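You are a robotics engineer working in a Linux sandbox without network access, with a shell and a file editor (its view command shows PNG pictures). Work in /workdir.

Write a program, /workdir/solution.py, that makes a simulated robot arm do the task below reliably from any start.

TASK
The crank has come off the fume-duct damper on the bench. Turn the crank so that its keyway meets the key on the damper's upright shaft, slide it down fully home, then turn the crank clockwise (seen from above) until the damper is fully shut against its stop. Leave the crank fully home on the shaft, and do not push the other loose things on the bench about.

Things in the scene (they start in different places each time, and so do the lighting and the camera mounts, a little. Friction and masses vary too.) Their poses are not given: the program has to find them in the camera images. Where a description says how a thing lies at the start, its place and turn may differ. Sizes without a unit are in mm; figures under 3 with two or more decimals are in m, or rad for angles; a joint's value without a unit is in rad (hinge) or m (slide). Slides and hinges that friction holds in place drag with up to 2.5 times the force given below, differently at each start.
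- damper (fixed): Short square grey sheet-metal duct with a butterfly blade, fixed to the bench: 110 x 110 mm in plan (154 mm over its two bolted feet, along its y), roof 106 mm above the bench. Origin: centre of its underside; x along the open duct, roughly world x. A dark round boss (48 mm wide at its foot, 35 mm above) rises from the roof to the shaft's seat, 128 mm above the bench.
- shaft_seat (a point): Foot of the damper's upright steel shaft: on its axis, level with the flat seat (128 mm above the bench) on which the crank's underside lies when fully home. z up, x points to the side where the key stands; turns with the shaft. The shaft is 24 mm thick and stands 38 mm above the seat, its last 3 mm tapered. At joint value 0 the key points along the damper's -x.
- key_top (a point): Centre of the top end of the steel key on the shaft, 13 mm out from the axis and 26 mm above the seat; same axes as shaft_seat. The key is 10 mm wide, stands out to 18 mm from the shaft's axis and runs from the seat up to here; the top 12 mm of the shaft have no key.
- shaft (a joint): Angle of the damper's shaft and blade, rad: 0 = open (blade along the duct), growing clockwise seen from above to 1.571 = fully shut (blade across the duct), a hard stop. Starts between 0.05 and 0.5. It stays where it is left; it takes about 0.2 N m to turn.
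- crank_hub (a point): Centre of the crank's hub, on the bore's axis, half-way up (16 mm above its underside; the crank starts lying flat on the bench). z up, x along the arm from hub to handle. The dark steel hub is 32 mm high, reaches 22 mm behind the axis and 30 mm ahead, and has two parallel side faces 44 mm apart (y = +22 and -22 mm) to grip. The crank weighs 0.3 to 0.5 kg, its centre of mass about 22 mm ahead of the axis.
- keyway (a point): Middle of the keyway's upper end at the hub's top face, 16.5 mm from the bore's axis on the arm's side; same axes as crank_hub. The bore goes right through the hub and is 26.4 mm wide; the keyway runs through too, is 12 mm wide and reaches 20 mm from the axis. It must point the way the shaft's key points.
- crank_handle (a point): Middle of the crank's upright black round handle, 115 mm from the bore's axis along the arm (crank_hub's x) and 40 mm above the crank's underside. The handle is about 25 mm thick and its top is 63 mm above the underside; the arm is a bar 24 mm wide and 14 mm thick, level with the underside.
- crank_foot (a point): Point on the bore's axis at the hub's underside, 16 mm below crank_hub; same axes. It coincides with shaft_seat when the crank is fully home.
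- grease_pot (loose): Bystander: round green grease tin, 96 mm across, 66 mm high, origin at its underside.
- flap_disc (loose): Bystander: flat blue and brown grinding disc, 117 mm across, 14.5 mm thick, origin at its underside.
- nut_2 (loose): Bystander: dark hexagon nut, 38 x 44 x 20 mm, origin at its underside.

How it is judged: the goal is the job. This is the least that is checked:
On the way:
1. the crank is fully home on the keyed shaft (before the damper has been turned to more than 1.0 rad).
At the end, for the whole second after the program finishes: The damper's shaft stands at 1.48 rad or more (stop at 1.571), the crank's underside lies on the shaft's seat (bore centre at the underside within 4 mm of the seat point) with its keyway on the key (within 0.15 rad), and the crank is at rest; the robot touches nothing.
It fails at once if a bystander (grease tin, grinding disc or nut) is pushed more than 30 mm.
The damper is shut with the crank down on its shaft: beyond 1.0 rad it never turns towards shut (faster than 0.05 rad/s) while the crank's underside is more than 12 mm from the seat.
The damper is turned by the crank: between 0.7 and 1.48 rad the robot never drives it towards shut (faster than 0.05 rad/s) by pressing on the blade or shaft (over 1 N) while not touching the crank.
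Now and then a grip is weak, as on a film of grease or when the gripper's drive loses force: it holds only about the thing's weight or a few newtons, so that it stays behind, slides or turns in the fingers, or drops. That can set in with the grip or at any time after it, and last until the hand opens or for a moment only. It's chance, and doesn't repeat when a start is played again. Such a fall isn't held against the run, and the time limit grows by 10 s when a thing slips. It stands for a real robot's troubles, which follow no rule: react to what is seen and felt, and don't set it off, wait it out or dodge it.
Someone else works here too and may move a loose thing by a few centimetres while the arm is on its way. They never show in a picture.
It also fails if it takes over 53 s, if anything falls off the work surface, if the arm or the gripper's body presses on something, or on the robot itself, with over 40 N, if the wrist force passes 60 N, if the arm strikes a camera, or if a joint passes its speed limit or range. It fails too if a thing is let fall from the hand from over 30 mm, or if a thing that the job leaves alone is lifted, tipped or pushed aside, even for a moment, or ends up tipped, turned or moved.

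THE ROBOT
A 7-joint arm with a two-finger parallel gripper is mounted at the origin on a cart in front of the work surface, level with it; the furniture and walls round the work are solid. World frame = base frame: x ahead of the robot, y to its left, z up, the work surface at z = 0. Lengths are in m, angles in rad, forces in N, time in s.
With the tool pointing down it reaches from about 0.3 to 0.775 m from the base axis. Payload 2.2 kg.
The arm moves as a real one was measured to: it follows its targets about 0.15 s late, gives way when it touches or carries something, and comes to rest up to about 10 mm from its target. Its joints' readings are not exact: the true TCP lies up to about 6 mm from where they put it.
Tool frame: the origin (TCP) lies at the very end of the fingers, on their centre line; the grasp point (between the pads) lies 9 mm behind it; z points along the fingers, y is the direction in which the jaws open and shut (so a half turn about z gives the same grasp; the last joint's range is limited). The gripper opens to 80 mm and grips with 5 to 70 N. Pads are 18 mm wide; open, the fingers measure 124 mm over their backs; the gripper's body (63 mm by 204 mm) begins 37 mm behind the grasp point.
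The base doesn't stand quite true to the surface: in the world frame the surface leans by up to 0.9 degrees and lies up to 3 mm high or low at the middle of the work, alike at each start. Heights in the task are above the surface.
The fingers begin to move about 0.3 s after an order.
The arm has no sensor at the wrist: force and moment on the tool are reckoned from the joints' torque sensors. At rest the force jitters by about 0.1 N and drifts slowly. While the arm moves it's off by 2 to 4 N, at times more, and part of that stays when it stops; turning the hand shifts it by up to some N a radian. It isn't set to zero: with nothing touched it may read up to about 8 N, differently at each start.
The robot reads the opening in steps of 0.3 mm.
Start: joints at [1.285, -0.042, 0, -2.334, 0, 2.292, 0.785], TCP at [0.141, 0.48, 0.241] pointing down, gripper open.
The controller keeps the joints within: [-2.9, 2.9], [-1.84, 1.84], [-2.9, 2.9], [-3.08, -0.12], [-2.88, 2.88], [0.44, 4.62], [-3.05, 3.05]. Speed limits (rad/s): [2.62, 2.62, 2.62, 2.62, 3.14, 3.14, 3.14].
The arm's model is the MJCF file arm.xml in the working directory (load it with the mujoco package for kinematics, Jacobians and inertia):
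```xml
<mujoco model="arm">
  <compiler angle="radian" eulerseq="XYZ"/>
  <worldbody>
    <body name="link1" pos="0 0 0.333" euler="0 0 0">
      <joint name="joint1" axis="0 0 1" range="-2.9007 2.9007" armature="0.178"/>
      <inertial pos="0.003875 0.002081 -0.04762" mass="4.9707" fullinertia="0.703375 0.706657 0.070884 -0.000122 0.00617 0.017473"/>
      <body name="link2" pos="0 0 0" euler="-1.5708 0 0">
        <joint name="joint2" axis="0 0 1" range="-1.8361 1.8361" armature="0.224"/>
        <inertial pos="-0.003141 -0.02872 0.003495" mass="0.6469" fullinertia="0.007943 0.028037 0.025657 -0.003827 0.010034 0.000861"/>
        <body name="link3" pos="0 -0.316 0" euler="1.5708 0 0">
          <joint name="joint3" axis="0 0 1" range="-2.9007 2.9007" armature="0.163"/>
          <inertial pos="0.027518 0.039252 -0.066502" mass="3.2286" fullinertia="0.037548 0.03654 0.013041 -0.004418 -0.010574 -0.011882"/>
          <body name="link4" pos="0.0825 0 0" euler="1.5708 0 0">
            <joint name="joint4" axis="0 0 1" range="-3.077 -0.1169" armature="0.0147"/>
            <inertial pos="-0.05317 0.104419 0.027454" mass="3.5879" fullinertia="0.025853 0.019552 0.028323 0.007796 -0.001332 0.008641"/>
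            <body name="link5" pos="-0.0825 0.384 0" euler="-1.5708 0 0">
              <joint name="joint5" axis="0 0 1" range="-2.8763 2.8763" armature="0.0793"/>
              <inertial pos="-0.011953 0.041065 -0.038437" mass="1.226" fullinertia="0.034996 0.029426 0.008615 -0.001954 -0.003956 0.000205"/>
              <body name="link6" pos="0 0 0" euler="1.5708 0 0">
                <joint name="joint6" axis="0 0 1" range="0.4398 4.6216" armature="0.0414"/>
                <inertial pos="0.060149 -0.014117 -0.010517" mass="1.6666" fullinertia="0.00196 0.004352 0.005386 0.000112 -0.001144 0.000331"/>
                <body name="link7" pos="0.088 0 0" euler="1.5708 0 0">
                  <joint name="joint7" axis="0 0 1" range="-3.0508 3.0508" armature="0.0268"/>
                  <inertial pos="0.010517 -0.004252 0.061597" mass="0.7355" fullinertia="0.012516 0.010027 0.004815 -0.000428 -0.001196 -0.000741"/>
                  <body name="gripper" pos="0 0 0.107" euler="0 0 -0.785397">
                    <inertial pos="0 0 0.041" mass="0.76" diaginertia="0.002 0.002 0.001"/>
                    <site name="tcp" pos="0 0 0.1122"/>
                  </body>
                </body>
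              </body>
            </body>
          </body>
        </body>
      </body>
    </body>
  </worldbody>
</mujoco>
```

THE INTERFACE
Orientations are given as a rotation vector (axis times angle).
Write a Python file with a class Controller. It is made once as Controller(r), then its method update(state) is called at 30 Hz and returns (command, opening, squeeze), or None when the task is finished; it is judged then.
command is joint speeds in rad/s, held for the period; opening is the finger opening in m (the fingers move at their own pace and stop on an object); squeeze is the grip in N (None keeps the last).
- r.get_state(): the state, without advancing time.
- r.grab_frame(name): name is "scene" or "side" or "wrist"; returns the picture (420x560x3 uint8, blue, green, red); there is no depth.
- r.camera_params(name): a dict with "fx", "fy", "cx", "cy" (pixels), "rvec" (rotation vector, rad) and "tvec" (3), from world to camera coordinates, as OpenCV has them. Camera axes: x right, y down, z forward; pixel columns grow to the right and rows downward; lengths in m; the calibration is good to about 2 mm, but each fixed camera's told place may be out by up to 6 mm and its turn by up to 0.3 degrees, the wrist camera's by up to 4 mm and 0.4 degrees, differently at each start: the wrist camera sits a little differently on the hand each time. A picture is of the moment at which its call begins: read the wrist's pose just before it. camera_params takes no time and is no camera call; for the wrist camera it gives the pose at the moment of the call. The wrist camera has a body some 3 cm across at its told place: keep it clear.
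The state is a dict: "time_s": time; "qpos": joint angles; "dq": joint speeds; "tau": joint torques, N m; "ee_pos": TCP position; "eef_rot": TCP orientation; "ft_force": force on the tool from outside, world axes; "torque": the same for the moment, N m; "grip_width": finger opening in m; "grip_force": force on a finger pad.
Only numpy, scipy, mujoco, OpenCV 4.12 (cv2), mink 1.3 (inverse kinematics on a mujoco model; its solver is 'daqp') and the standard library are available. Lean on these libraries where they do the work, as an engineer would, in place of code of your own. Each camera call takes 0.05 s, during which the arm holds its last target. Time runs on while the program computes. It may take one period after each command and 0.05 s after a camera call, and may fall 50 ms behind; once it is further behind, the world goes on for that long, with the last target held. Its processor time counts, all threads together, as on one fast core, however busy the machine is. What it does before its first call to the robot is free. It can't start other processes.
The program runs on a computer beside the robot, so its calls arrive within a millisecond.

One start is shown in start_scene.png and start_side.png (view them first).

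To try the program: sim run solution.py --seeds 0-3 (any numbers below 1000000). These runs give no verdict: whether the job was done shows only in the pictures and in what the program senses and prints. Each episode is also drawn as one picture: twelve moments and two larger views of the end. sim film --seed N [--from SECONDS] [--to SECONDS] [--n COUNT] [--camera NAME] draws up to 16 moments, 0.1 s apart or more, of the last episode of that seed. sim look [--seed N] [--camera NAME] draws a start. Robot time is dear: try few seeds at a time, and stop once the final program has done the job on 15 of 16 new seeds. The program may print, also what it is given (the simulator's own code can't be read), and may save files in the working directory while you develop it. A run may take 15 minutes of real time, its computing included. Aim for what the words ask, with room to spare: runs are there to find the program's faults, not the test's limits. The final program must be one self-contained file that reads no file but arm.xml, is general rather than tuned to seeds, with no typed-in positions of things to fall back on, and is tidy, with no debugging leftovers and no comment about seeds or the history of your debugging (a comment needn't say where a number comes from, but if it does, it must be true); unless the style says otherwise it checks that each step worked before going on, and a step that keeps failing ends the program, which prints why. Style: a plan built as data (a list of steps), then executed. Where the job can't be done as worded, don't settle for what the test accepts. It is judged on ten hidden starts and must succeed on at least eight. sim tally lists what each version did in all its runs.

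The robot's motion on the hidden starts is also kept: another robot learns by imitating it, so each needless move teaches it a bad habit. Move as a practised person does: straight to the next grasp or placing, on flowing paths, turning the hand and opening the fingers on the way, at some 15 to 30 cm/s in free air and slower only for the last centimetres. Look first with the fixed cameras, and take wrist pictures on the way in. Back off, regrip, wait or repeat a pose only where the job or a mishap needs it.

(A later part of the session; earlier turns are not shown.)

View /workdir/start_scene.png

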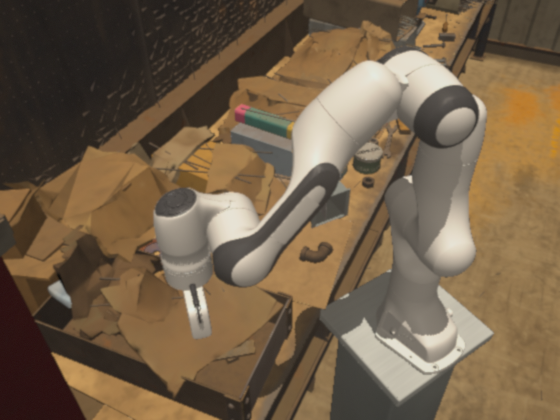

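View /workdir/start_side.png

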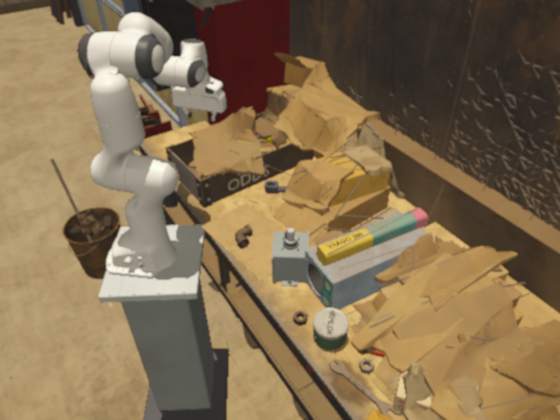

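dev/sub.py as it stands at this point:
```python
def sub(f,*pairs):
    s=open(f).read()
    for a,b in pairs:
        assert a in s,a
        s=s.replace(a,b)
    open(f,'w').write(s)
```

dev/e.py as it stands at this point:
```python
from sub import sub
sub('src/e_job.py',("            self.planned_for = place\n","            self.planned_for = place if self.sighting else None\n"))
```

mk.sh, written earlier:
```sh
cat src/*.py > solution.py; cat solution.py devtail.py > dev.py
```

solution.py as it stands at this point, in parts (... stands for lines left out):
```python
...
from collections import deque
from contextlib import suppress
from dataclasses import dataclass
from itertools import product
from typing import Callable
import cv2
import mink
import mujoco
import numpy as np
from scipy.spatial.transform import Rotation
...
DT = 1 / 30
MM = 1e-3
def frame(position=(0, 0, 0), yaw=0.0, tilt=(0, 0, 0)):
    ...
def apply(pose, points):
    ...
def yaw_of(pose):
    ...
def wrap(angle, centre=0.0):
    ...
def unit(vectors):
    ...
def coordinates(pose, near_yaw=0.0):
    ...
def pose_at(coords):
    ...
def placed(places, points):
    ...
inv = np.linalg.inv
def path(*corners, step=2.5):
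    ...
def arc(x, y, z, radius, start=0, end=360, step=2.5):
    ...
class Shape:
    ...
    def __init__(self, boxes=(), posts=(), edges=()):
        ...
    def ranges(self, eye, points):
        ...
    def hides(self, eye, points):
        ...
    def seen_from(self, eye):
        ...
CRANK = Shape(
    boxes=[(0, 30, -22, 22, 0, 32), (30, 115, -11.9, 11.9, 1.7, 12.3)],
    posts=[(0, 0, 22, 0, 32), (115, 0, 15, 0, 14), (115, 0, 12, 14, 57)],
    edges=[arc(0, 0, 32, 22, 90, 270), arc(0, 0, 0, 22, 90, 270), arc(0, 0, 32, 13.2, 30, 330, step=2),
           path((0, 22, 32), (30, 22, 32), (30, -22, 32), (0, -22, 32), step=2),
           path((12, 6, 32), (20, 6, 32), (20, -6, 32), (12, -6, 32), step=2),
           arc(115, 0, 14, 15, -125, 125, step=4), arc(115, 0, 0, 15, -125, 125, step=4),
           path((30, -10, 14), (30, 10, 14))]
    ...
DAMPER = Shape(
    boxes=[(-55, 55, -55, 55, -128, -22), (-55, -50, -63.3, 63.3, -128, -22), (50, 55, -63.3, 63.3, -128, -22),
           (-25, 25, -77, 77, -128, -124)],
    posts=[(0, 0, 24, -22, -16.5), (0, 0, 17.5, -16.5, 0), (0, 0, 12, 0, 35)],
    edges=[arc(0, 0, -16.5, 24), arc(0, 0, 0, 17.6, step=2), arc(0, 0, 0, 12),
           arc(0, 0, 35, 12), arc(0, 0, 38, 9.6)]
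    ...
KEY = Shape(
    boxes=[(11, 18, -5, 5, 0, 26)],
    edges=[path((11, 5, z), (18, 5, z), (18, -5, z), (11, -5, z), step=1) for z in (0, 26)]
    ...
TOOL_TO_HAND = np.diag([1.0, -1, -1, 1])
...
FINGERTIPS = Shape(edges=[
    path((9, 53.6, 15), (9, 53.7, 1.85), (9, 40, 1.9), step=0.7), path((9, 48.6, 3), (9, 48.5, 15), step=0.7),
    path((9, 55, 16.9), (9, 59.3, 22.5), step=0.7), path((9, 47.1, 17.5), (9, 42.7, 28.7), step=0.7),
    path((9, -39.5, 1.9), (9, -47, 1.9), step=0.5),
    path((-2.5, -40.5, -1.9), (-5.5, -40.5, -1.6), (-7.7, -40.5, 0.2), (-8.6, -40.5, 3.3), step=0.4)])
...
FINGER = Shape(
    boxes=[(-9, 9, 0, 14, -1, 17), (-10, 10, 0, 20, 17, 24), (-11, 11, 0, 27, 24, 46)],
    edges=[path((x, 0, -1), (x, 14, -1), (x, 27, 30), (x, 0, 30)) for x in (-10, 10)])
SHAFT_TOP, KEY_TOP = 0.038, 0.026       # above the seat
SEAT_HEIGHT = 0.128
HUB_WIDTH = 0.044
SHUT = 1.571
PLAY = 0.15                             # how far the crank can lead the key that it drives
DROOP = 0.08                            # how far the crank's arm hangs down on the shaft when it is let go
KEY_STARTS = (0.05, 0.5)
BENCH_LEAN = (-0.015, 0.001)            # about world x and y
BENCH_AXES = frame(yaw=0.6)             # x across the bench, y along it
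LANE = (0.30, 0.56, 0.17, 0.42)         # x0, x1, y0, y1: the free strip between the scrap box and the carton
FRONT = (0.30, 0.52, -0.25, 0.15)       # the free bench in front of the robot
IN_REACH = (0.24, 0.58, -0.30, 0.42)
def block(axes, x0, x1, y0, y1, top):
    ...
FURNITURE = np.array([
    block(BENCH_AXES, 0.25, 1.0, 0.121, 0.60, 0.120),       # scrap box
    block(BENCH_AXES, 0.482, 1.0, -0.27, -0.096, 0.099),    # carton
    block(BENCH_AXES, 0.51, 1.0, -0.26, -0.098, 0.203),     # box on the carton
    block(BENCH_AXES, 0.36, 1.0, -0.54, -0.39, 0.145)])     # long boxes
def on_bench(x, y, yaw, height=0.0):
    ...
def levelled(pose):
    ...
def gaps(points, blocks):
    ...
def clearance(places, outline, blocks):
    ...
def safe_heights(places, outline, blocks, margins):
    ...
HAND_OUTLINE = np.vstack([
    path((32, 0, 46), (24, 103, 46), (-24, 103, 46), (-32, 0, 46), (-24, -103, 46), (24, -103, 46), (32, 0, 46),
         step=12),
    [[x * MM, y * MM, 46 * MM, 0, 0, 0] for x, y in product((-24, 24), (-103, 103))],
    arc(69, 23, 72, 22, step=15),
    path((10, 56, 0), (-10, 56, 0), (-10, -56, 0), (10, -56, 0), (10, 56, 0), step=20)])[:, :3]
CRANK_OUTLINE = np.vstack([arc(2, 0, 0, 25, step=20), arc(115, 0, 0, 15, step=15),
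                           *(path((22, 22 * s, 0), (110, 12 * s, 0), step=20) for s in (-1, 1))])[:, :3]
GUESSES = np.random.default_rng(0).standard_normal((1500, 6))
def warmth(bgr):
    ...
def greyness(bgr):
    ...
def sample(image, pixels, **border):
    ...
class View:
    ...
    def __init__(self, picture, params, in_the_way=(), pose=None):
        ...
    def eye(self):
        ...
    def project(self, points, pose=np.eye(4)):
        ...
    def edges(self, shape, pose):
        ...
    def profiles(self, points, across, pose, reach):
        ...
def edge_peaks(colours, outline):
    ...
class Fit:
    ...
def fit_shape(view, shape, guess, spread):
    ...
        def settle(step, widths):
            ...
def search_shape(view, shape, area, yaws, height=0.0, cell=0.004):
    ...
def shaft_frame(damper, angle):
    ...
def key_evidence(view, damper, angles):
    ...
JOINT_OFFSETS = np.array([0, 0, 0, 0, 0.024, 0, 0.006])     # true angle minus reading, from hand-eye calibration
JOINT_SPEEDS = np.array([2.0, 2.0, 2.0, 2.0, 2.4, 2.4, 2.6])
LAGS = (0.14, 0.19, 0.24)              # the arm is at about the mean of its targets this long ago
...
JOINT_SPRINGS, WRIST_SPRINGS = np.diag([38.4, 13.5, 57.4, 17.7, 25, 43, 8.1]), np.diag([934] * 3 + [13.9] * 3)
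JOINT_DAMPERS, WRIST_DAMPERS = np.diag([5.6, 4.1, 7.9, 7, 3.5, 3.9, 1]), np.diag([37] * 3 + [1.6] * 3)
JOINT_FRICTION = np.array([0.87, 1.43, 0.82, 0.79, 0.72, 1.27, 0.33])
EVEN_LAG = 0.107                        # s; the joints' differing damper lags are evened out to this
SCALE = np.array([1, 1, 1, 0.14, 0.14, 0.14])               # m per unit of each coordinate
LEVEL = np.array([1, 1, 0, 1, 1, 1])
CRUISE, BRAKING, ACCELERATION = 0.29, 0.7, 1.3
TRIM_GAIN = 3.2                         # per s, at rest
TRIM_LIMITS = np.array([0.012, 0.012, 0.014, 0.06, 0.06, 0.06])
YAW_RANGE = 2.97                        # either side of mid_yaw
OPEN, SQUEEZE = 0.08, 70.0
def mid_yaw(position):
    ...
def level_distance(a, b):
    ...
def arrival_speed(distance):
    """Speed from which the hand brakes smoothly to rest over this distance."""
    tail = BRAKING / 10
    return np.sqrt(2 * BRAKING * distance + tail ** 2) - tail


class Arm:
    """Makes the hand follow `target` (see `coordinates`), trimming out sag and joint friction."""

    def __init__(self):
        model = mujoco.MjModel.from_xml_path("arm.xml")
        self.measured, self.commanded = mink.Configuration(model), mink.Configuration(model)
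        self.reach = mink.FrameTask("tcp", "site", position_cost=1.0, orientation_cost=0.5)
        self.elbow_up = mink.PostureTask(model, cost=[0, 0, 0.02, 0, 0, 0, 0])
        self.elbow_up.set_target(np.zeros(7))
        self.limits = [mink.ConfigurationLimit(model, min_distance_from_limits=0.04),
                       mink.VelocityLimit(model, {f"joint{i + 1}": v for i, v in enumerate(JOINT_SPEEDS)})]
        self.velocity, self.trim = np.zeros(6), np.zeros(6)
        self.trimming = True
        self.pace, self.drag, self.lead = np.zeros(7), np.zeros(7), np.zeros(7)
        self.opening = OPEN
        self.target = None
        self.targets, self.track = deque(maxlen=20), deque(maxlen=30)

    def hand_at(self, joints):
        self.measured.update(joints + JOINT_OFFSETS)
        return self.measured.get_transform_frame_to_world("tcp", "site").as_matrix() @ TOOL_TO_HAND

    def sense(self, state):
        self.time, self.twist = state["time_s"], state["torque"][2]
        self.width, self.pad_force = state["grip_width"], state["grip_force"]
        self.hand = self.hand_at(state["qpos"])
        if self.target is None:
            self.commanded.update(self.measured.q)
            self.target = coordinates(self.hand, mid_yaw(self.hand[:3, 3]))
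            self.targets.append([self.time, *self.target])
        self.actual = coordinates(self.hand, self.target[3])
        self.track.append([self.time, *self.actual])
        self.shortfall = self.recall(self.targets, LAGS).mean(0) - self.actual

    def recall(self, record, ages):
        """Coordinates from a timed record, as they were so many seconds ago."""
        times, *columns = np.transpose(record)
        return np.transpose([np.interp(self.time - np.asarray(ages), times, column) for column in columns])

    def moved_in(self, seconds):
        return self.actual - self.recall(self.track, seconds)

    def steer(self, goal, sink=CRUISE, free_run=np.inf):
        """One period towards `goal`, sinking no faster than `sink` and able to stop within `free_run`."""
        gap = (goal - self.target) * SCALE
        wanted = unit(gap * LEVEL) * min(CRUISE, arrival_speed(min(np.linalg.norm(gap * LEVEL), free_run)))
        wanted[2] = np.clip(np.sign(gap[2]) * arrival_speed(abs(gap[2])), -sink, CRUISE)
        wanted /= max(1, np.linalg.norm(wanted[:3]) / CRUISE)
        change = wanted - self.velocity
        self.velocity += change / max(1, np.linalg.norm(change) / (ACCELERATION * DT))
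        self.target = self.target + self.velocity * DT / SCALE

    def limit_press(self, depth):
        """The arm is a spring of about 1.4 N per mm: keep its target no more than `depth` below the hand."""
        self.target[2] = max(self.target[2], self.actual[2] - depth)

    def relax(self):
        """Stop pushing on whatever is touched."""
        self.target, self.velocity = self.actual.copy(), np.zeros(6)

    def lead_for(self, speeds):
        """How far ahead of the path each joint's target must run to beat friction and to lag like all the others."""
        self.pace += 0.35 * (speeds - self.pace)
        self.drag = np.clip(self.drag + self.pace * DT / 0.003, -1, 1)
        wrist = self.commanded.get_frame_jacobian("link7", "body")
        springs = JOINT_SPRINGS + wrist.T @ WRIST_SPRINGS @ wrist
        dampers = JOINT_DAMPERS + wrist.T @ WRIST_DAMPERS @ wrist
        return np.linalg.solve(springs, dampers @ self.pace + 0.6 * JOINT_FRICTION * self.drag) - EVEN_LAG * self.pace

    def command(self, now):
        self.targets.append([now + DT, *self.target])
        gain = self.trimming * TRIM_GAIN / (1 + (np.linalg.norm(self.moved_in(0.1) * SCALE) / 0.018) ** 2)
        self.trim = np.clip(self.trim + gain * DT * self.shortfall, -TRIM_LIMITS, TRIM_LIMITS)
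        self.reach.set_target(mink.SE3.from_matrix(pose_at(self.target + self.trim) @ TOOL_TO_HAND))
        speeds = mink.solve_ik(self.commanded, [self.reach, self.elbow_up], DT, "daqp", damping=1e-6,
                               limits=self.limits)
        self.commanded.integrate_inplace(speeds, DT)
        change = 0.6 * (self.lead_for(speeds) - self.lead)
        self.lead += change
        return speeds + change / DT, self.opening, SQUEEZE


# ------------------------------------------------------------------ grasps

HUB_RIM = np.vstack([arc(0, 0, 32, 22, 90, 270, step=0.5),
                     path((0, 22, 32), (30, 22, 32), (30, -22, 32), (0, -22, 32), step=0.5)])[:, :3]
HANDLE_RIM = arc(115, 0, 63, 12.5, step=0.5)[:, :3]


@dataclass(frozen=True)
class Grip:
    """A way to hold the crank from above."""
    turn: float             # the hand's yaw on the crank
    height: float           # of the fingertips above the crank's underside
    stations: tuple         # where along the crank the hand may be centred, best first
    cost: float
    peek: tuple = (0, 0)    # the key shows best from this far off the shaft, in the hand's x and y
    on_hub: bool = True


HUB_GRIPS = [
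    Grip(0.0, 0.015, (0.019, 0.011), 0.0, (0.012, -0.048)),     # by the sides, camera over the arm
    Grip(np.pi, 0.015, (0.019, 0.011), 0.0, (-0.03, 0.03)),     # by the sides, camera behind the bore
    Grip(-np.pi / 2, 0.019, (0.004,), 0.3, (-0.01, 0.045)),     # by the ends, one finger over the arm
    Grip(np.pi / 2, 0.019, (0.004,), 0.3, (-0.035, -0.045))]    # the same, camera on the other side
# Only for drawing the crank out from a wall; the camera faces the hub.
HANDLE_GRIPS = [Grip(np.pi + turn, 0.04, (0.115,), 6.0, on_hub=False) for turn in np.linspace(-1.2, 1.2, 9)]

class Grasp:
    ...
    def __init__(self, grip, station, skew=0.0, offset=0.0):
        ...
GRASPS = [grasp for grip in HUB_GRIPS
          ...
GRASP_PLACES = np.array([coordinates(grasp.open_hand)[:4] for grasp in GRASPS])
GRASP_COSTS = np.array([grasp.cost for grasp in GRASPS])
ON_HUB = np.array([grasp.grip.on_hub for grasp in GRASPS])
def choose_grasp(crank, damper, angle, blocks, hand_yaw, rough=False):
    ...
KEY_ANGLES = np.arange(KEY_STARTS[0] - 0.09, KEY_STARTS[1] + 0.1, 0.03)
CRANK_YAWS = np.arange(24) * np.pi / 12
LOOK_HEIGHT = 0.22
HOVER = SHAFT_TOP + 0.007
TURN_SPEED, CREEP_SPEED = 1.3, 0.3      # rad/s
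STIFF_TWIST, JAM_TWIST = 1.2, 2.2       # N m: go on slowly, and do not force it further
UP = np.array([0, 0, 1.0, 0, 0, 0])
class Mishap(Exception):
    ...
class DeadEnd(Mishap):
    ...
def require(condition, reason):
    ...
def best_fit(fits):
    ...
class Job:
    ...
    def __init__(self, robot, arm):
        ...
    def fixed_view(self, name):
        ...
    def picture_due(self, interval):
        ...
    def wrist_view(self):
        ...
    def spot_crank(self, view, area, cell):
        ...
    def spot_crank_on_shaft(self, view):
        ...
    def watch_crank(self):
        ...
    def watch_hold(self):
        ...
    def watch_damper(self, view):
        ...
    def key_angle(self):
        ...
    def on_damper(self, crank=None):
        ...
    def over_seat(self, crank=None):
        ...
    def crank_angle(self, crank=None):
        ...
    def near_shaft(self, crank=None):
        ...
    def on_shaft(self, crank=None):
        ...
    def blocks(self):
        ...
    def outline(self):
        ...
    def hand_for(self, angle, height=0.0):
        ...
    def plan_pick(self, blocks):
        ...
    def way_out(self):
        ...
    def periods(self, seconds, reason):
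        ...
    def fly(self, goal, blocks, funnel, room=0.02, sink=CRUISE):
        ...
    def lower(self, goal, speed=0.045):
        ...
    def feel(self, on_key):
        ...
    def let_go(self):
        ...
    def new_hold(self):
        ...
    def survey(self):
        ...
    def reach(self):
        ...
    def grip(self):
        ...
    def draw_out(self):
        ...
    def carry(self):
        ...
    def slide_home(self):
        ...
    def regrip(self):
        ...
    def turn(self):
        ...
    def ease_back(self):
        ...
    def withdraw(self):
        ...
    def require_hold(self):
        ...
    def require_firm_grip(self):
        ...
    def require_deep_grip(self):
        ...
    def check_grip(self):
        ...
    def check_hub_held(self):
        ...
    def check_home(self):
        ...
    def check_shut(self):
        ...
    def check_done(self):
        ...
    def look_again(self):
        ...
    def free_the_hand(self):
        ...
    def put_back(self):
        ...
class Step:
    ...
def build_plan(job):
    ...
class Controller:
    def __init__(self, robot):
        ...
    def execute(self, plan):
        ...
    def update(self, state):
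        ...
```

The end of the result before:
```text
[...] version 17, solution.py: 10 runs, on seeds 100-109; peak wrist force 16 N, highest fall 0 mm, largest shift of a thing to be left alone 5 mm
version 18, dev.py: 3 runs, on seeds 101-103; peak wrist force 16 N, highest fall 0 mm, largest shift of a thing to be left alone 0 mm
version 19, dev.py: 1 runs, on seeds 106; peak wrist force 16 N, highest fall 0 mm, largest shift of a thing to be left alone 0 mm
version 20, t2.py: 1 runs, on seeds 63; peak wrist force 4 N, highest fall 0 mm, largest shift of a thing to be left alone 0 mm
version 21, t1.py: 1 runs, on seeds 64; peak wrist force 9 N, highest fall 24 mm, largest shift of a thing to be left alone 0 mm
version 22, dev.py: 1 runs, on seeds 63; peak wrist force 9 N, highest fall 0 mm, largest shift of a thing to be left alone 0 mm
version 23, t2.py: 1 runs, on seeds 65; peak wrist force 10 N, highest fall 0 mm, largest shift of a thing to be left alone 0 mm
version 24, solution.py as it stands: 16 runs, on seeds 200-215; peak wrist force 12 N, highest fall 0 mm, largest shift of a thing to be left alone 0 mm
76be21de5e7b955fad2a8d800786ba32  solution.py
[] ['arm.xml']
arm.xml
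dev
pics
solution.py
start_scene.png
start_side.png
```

```bash
cd /workdir && sim tally --help 2>&1 | head; sim film --help 2>&1 | head -20; for s in 100 104 105 107 108 109; do sim film --seed $s --from 2.4 --to 6.4 --n 9 --camera wrist; done
```

```text
usage: sim tally [-h] [program]

positional arguments:
  program

options:
  -h, --help  show this help message and exit
usage: sim film [-h] [--seed SEED] [--from START] [--to STOP] [--n N]
                [--camera CAMERA]

options:
  -h, --help       show this help message and exit
  --seed SEED
  --from START
  --to STOP
  --n N
  --camera CAMERA
picture: /workdir/pics/part_3_100.png
picture: /workdir/pics/part_4_104.png
picture: /workdir/pics/part_5_105.png
picture: /workdir/pics/part_6_107.png
picture: /workdir/pics/part_7_108.png
picture: /workdir/pics/part_8_109.png
```

```bash
cd /workdir && python - <<'E'
import cv2,glob,numpy as np
ims=[cv2.imread(glob.glob(f'pics/part_*_{s}.png')[0]) for s in(100,104,105,107,108,109)];print(ims[0].shape)
ims=[cv2.resize((255*(i/255.)**.7).astype('u1'),None,fx=1000/i.shape[1],fy=1000/i.shape[1]) for i in ims]
cv2.imwrite('dev/m.png',np.vstack([np.hstack(ims[i:i+2]) for i in(0,2,4)]))
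E
```

View /workdir/dev/m.png

```text
(900, 1200, 3)
```

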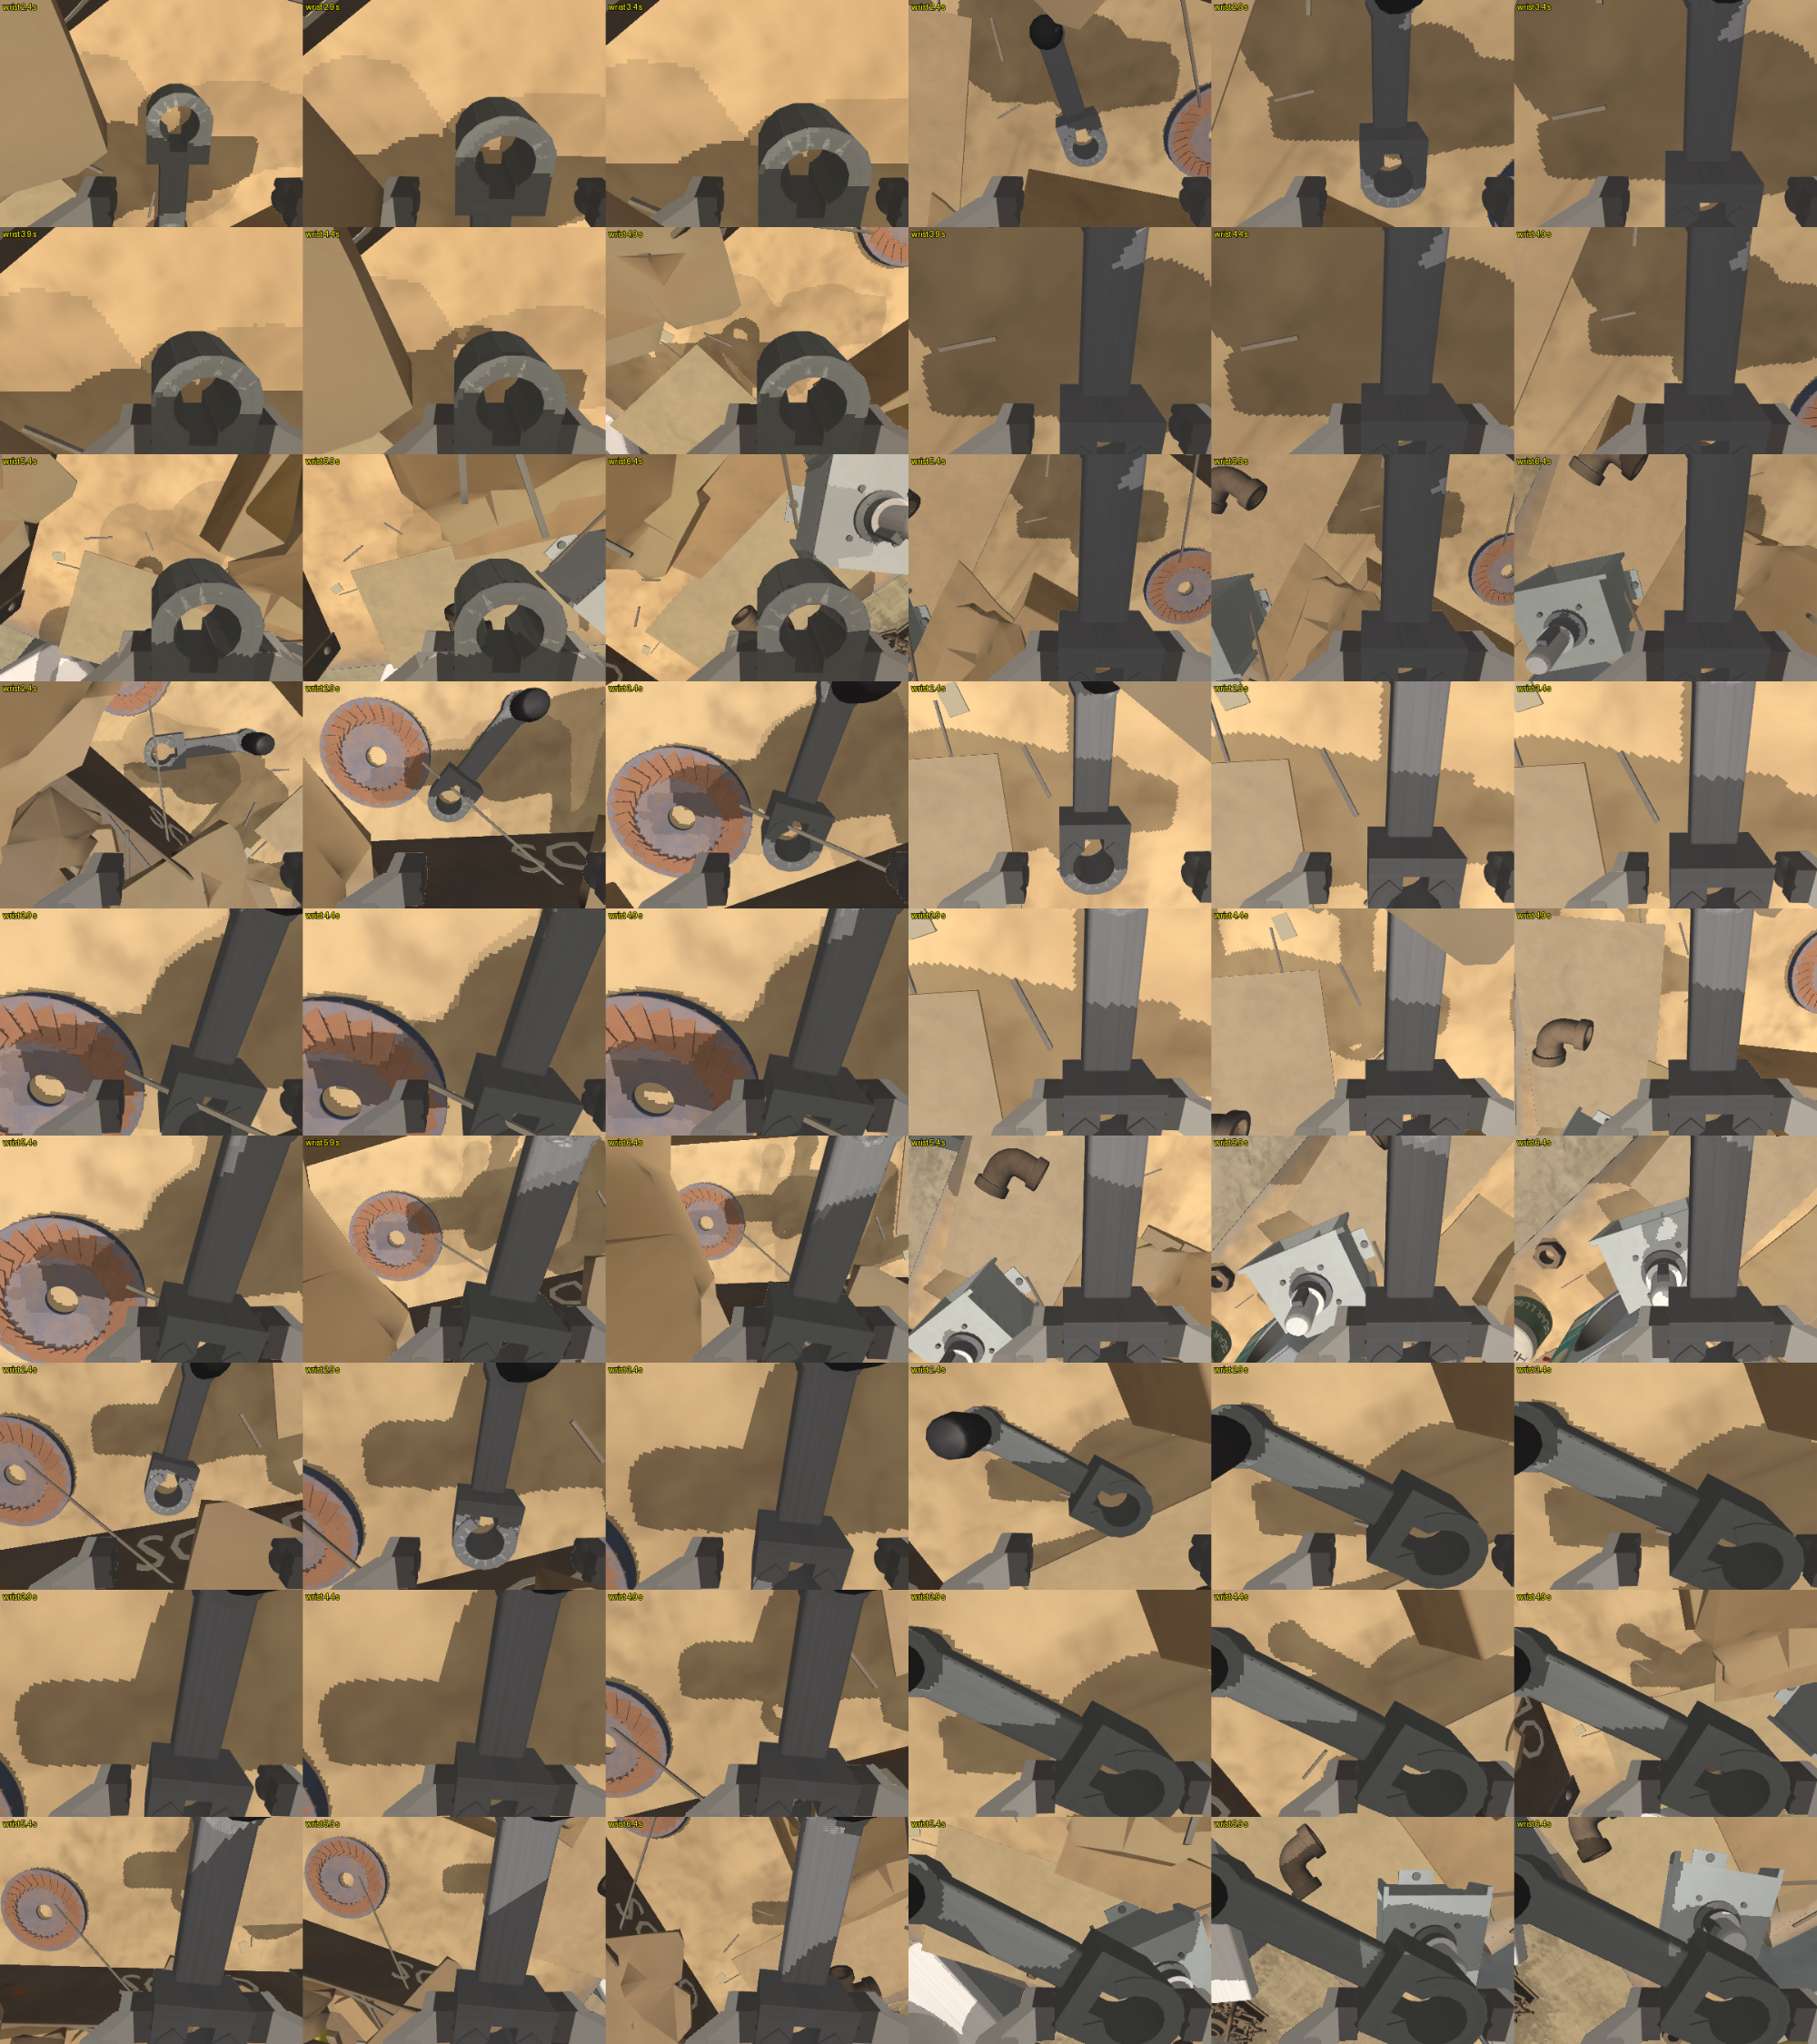

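```bash
cd /workdir/dev && cat > e.py <<'E'
from sub import sub
sub('src/d_arm.py',("Grip(0.0, 0.015,","Grip(0.0, 0.019,"),("Grip(np.pi, 0.015,","Grip(np.pi, 0.019,"),
("HUB_GRIPS = [\n","# The fingertips stay high enough to pass over the grinding disc, should it lie against the hub.\nHUB_GRIPS = [\n"))
E
python e.py && sh mk.sh && cp solution.py .. && cd .. && sim run solution.py --seeds 105 | grep -v drawn; sim tally | tail -1; sim film --seed 105 --from 3.4 --to 5.6 --n 6 --camera wrist
```

```text
seed 105: ran (16.19 s, 0.14 s of it while the program computed)
  peaks (forces smoothed over 0.04 s; joint_speed as a share of its limit): {'wrist_N': 8.13, 'joint_speed': 0.65}; upsets: ['crank was moved 29 mm at 2.5 s']
  printed:
      0.2 s  done: look over the bench
      4.1 s  done: reach for the crank
      4.9 s  done: grip the crank
      4.9 s  done: have it by the hub
      9.8 s  done: carry the crank to the shaft
     11.2 s  done: slide the crank home
     11.2 s  done: have a hold that will finish the turn
     13.2 s  done: turn the damper shut
     13.6 s  done: centre the keyway on the key
     14.8 s  done: let go and withdraw
    The damper is shut. The crank's foot is 2.8 mm from the seat and its keyway points to 1.61 rad, as the camera sees it.
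1 run
version 25, solution.py as it stands: 1 runs, on seeds 105; peak wrist force 8 N, highest fall 0 mm, largest shift of a thing to be left alone 0 mm
picture: /workdir/pics/part_9_105.png
```

View /workdir/pics/part_9_105.png

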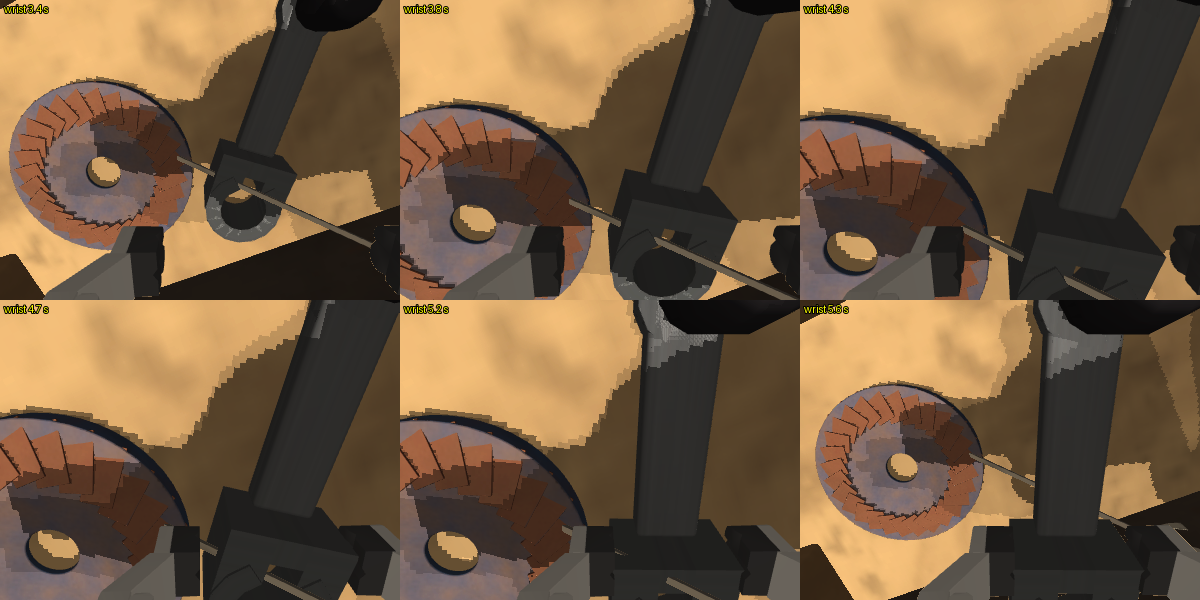

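```bash
cd /workdir && sim run solution.py --seeds 300-307 | grep -vE "done: (look|reach|grip|carry|slide|have|turn|centre|let)|printed:|drawn"; sim tally | tail -1
```

```text
seed 300: ran (12.89 s, 0.11 s of it while the program computed)
  peaks (forces smoothed over 0.04 s; joint_speed as a share of its limit): {'wrist_N': 10.79, 'joint_speed': 0.44}; upsets: ['crank was moved 15 mm at 1.6 s']
    The damper is shut. The crank's foot is 2.8 mm from the seat and its keyway points to 1.61 rad, as the camera sees it.
seed 301: ran (15.26 s, 0.11 s of it while the program computed)
  peaks (forces smoothed over 0.04 s; joint_speed as a share of its limit): {'wrist_N': 9.81, 'joint_speed': 0.62}; upsets: ['crank was moved 23 mm at 1.1 s']
    The damper is shut. The crank's foot is 2.2 mm from the seat and its keyway points to 1.59 rad, as the camera sees it.
seed 302: ran (13.68 s, 0.1 s of it while the program computed)
  peaks (forces smoothed over 0.04 s; joint_speed as a share of its limit): {'wrist_N': 7.59, 'joint_speed': 0.42}; upsets: ['crank was moved 35 mm at 1.3 s']
    The damper is shut. The crank's foot is 1.9 mm from the seat and its keyway points to 1.55 rad, as the camera sees it.
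seed 303: ran (13.76 s, 0.11 s of it while the program computed)
  peaks (forces smoothed over 0.04 s; joint_speed as a share of its limit): {'wrist_N': 9.14, 'joint_speed': 0.47}
    The damper is shut. The crank's foot is 2.6 mm from the seat and its keyway points to 1.59 rad, as the camera sees it.
seed 304: ran (13.94 s, 0.11 s of it while the program computed)
  peaks (forces smoothed over 0.04 s; joint_speed as a share of its limit): {'wrist_N': 11.84, 'joint_speed': 0.51}
    The damper is shut. The crank's foot is 2.6 mm from the seat and its keyway points to 1.57 rad, as the camera sees it.
seed 305: ran (13.61 s, 0.09 s of it while the program computed)
  peaks (forces smoothed over 0.04 s; joint_speed as a share of its limit): {'wrist_N': 9.88, 'joint_speed': 0.52}; upsets: ['crank was moved 32 mm at 1.1 s']
    The damper is shut. The crank's foot is 2.5 mm from the seat and its keyway points to 1.58 rad, as the camera sees it.
seed 306: ran (13.9 s, 0.1 s of it while the program computed)
  peaks (forces smoothed over 0.04 s; joint_speed as a share of its limit): {'wrist_N': 10.78, 'joint_speed': 0.59}; upsets: ['crank was moved 31 mm at 1.1 s']
    The damper is shut. The crank's foot is 2.3 mm from the seat and its keyway points to 1.60 rad, as the camera sees it.
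seed 307: ran (14.49 s, 0.11 s of it while the program computed)
  peaks (forces smoothed over 0.04 s; joint_speed as a share of its limit): {'wrist_N': 10.8, 'joint_speed': 0.65}
    The damper is shut. The crank's foot is 3.2 mm from the seat and its keyway points to 1.60 rad, as the camera sees it.
8 run
version 25, solution.py as it stands: 9 runs, on seeds 105,300-307; peak wrist force 12 N, highest fall 0 mm, largest shift of a thing to be left alone 0 mm
```

```bash
cd /workdir && sim run solution.py --seeds 308-315 | grep -vE "done: (look|reach|grip|carry|slide|have|turn|centre|let)|printed:|drawn"; sim tally | sed -n '1p;$p'; python - <<'E'
import cv2,glob,numpy as np
ims=[]
for s in range(300,316):
    im=cv2.imread(glob.glob(f'pics/film_*_{s}.png')[0])[675:,:600];im=(255*(im/255.)**.7).astype('u1');im=cv2.resize(im,(480,360));cv2.putText(im,str(s),(380,30),0,1,(255,0,0),2);ims.append(im)
cv2.imwrite('dev/m.png',np.vstack([np.hstack(ims[i:i+4]) for i in range(0,16,4)]))
E
```

View /workdir/dev/m.png

```text
seed 308: ran (13.8 s, 0.1 s of it while the program computed)
  peaks (forces smoothed over 0.04 s; joint_speed as a share of its limit): {'wrist_N': 10.5, 'joint_speed': 0.43}; upsets: ['crank was moved 21 mm at 1.3 s']
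    The damper is shut. The crank's foot is 2.9 mm from the seat and its keyway points to 1.58 rad, as the camera sees it.
seed 309: ran (15.72 s, 0.1 s of it while the program computed)
  peaks (forces smoothed over 0.04 s; joint_speed as a share of its limit): {'wrist_N': 10.91, 'joint_speed': 0.66}
    The damper is shut. The crank's foot is 2.6 mm from the seat and its keyway points to 1.59 rad, as the camera sees it.
seed 310: ran (13.67 s, 0.1 s of it while the program computed)
  peaks (forces smoothed over 0.04 s; joint_speed as a share of its limit): {'wrist_N': 10.44, 'joint_speed': 0.58}
    The damper is shut. The crank's foot is 2.8 mm from the seat and its keyway points to 1.59 rad, as the camera sees it.
seed 311: ran (18.67 s, 0.11 s of it while the program computed)
  peaks (forces smoothed over 0.04 s; joint_speed as a share of its limit): {'wrist_N': 18.15, 'joint_speed': 0.4}
     12.5 s  could not turn the damper shut: the crank is not down on its seat
    The damper is shut. The crank's foot is 1.5 mm from the seat and its keyway points to 1.61 rad, as the camera sees it.
seed 312: ran (13.28 s, 0.15 s of it while the program computed)
  peaks (forces smoothed over 0.04 s; joint_speed as a share of its limit): {'wrist_N': 11.41, 'joint_speed': 0.42}; upsets: ['crank was moved 31 mm at 1.6 s']
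    The damper is shut. The crank's foot is 2.8 mm from the seat and its keyway points to 1.58 rad, as the camera sees it.
seed 313: ran (15.4 s, 0.1 s of it while the program computed)
  peaks (forces smoothed over 0.04 s; joint_speed as a share of its limit): {'wrist_N': 9.31, 'joint_speed': 0.66}; upsets: ['crank was moved 16 mm at 1.2 s']
    The damper is shut. The crank's foot is 2.4 mm from the seat and its keyway points to 1.59 rad, as the camera sees it.
seed 314: ran (18.58 s, 0.1 s of it while the program computed)
  peaks (forces smoothed over 0.04 s; joint_speed as a share of its limit): {'wrist_N': 10.27, 'joint_speed': 0.61}; upsets: ['crank was moved 18 mm at 1.6 s']
    The damper is shut. The crank's foot is 1.3 mm from the seat and its keyway points to 1.57 rad, as the camera sees it.
seed 315: ran (13.54 s, 0.11 s of it while the program computed)
  peaks (forces smoothed over 0.04 s; joint_speed as a share of its limit): {'wrist_N': 10.44, 'joint_speed': 0.45}
    The damper is shut. The crank's foot is 2.6 mm from the seat and its keyway points to 1.59 rad, as the camera sees it.
8 run
versions 1-13: 25 runs
version 25, solution.py as it stands: 17 runs, on seeds 105,300-315; peak wrist force 18 N, highest fall 0 mm, largest shift of a thing to be left alone 0 mm
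```

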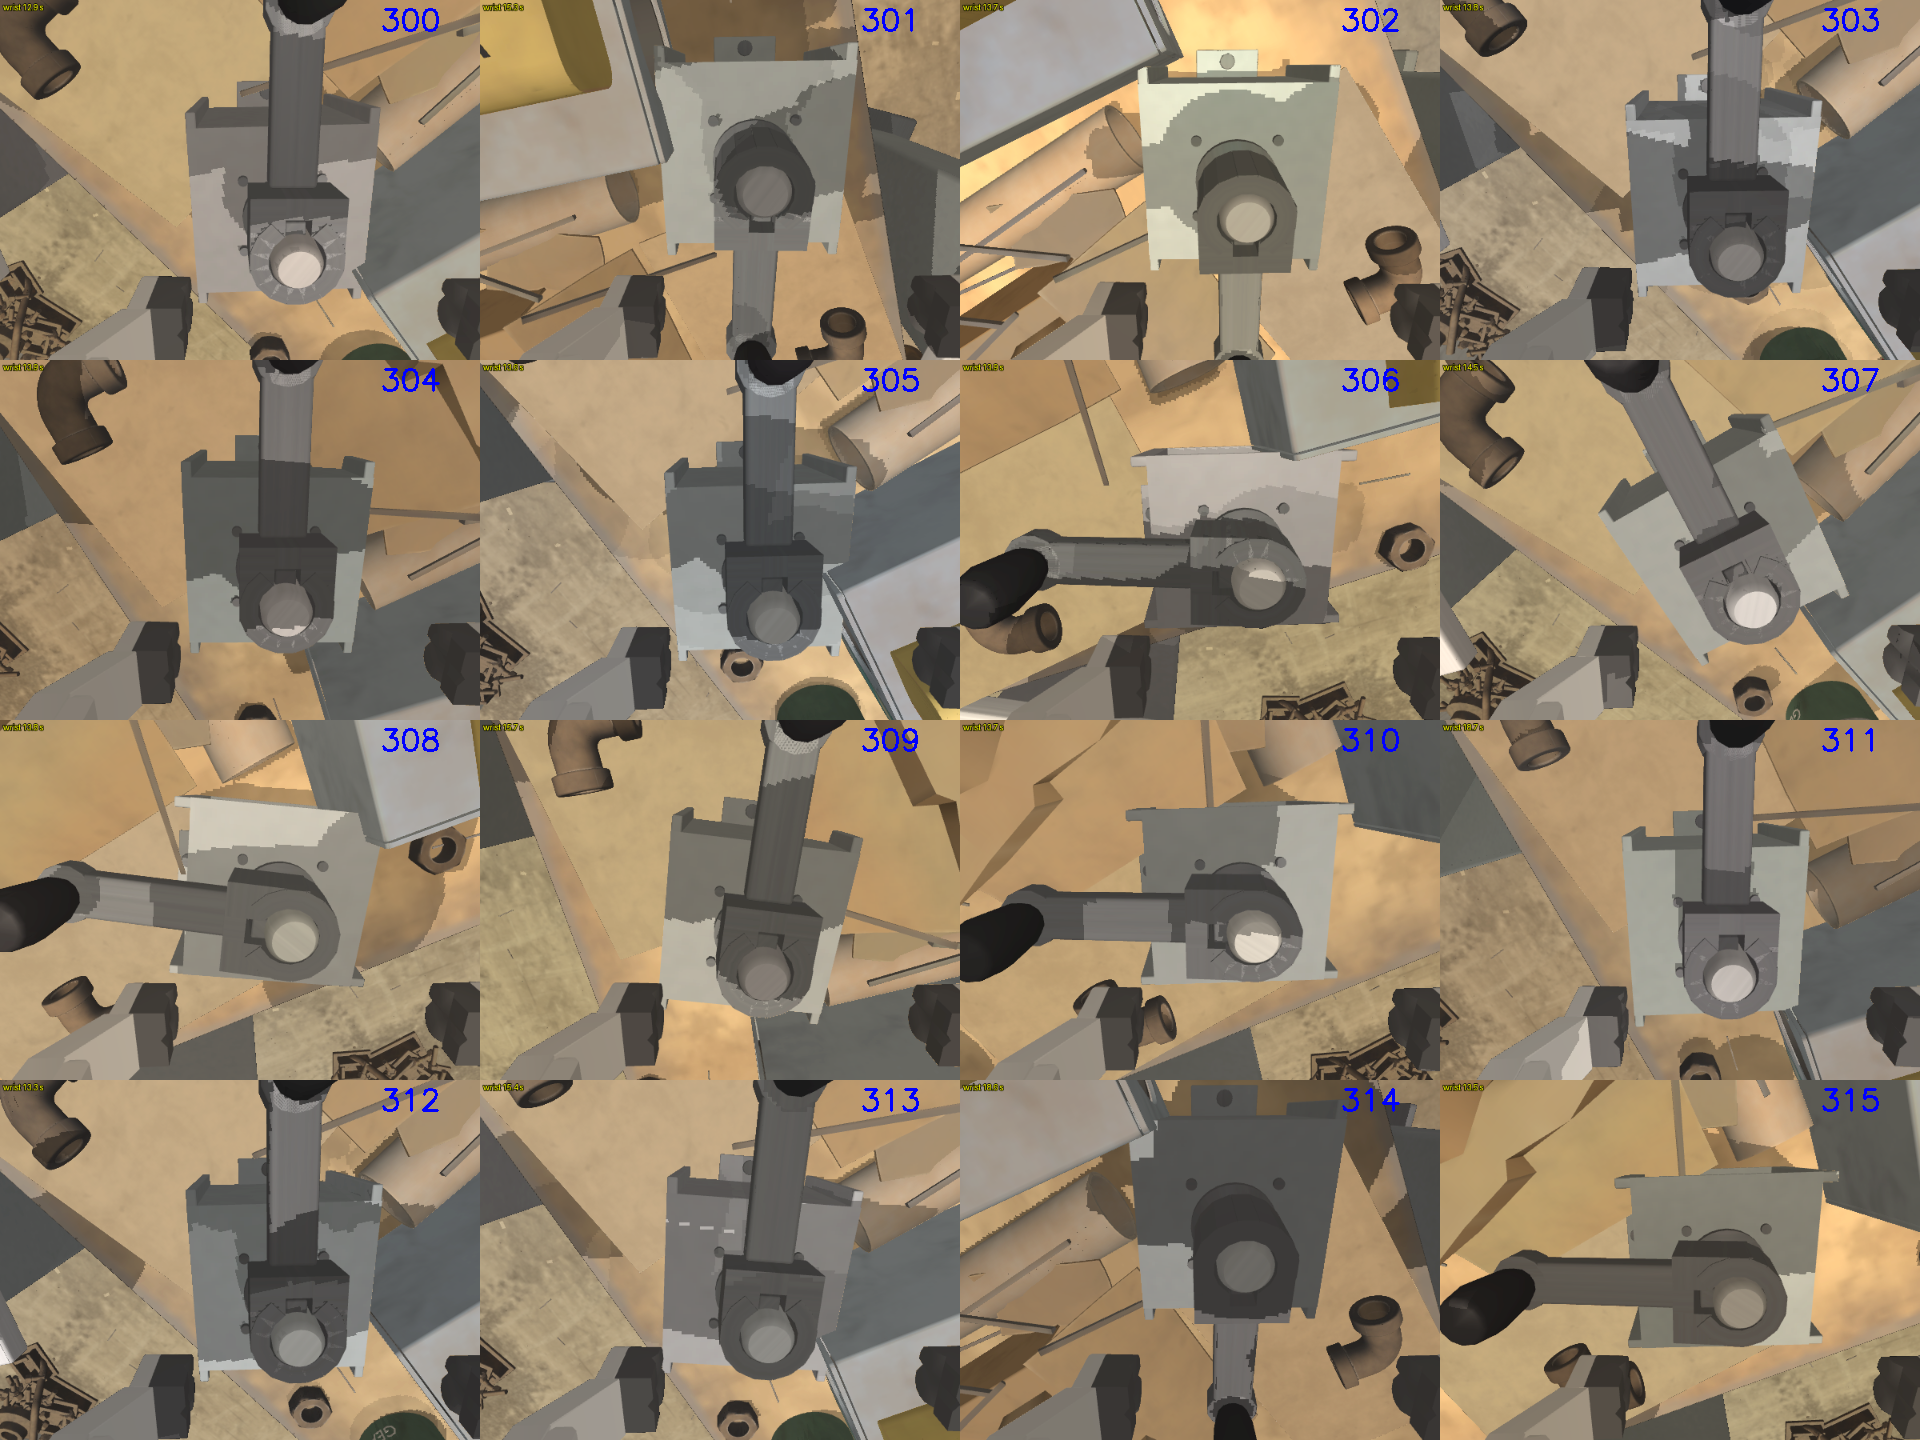

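```bash
cd /workdir && sim film --seed 311 --from 7 --to 14.5 --n 16 --camera wrist
```

View /workdir/pics/part_10_311.png

```text
picture: /workdir/pics/part_10_311.png
```

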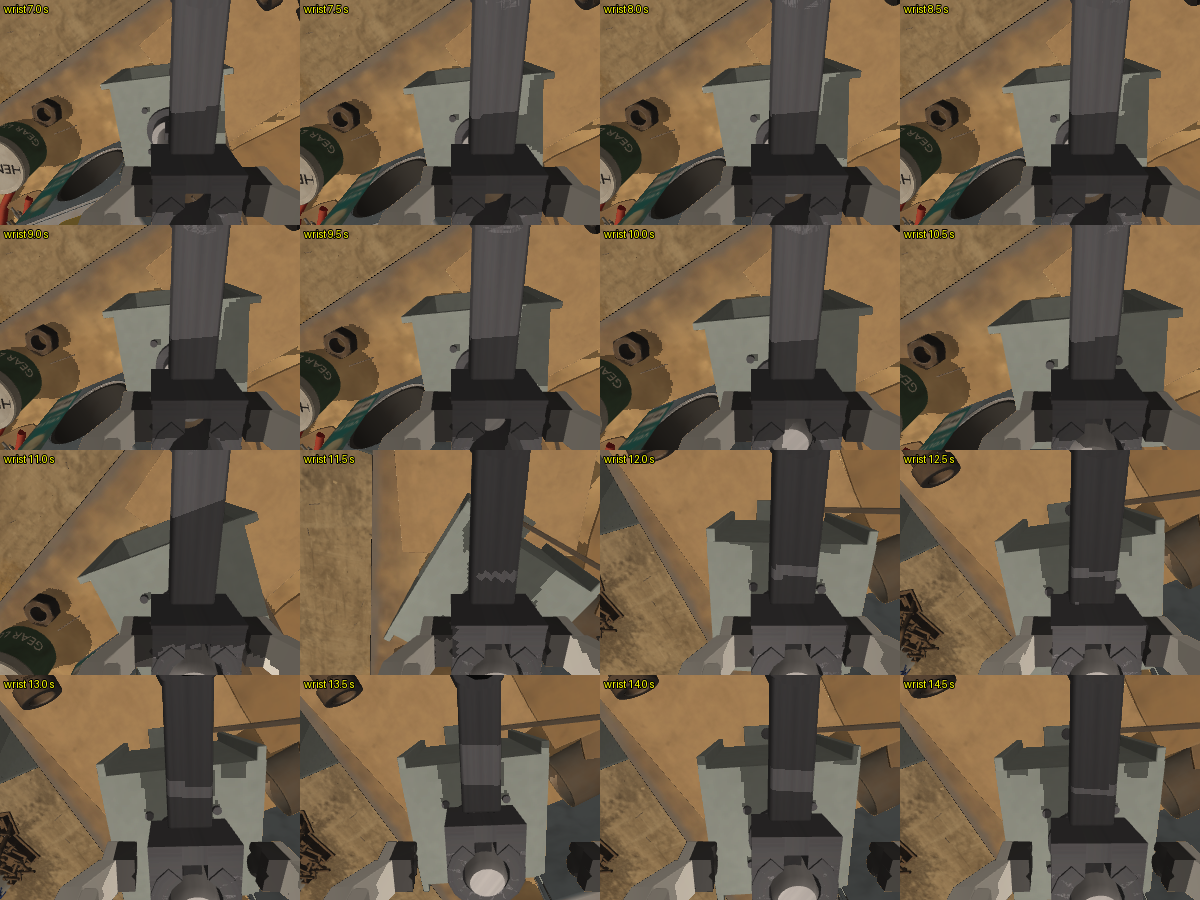

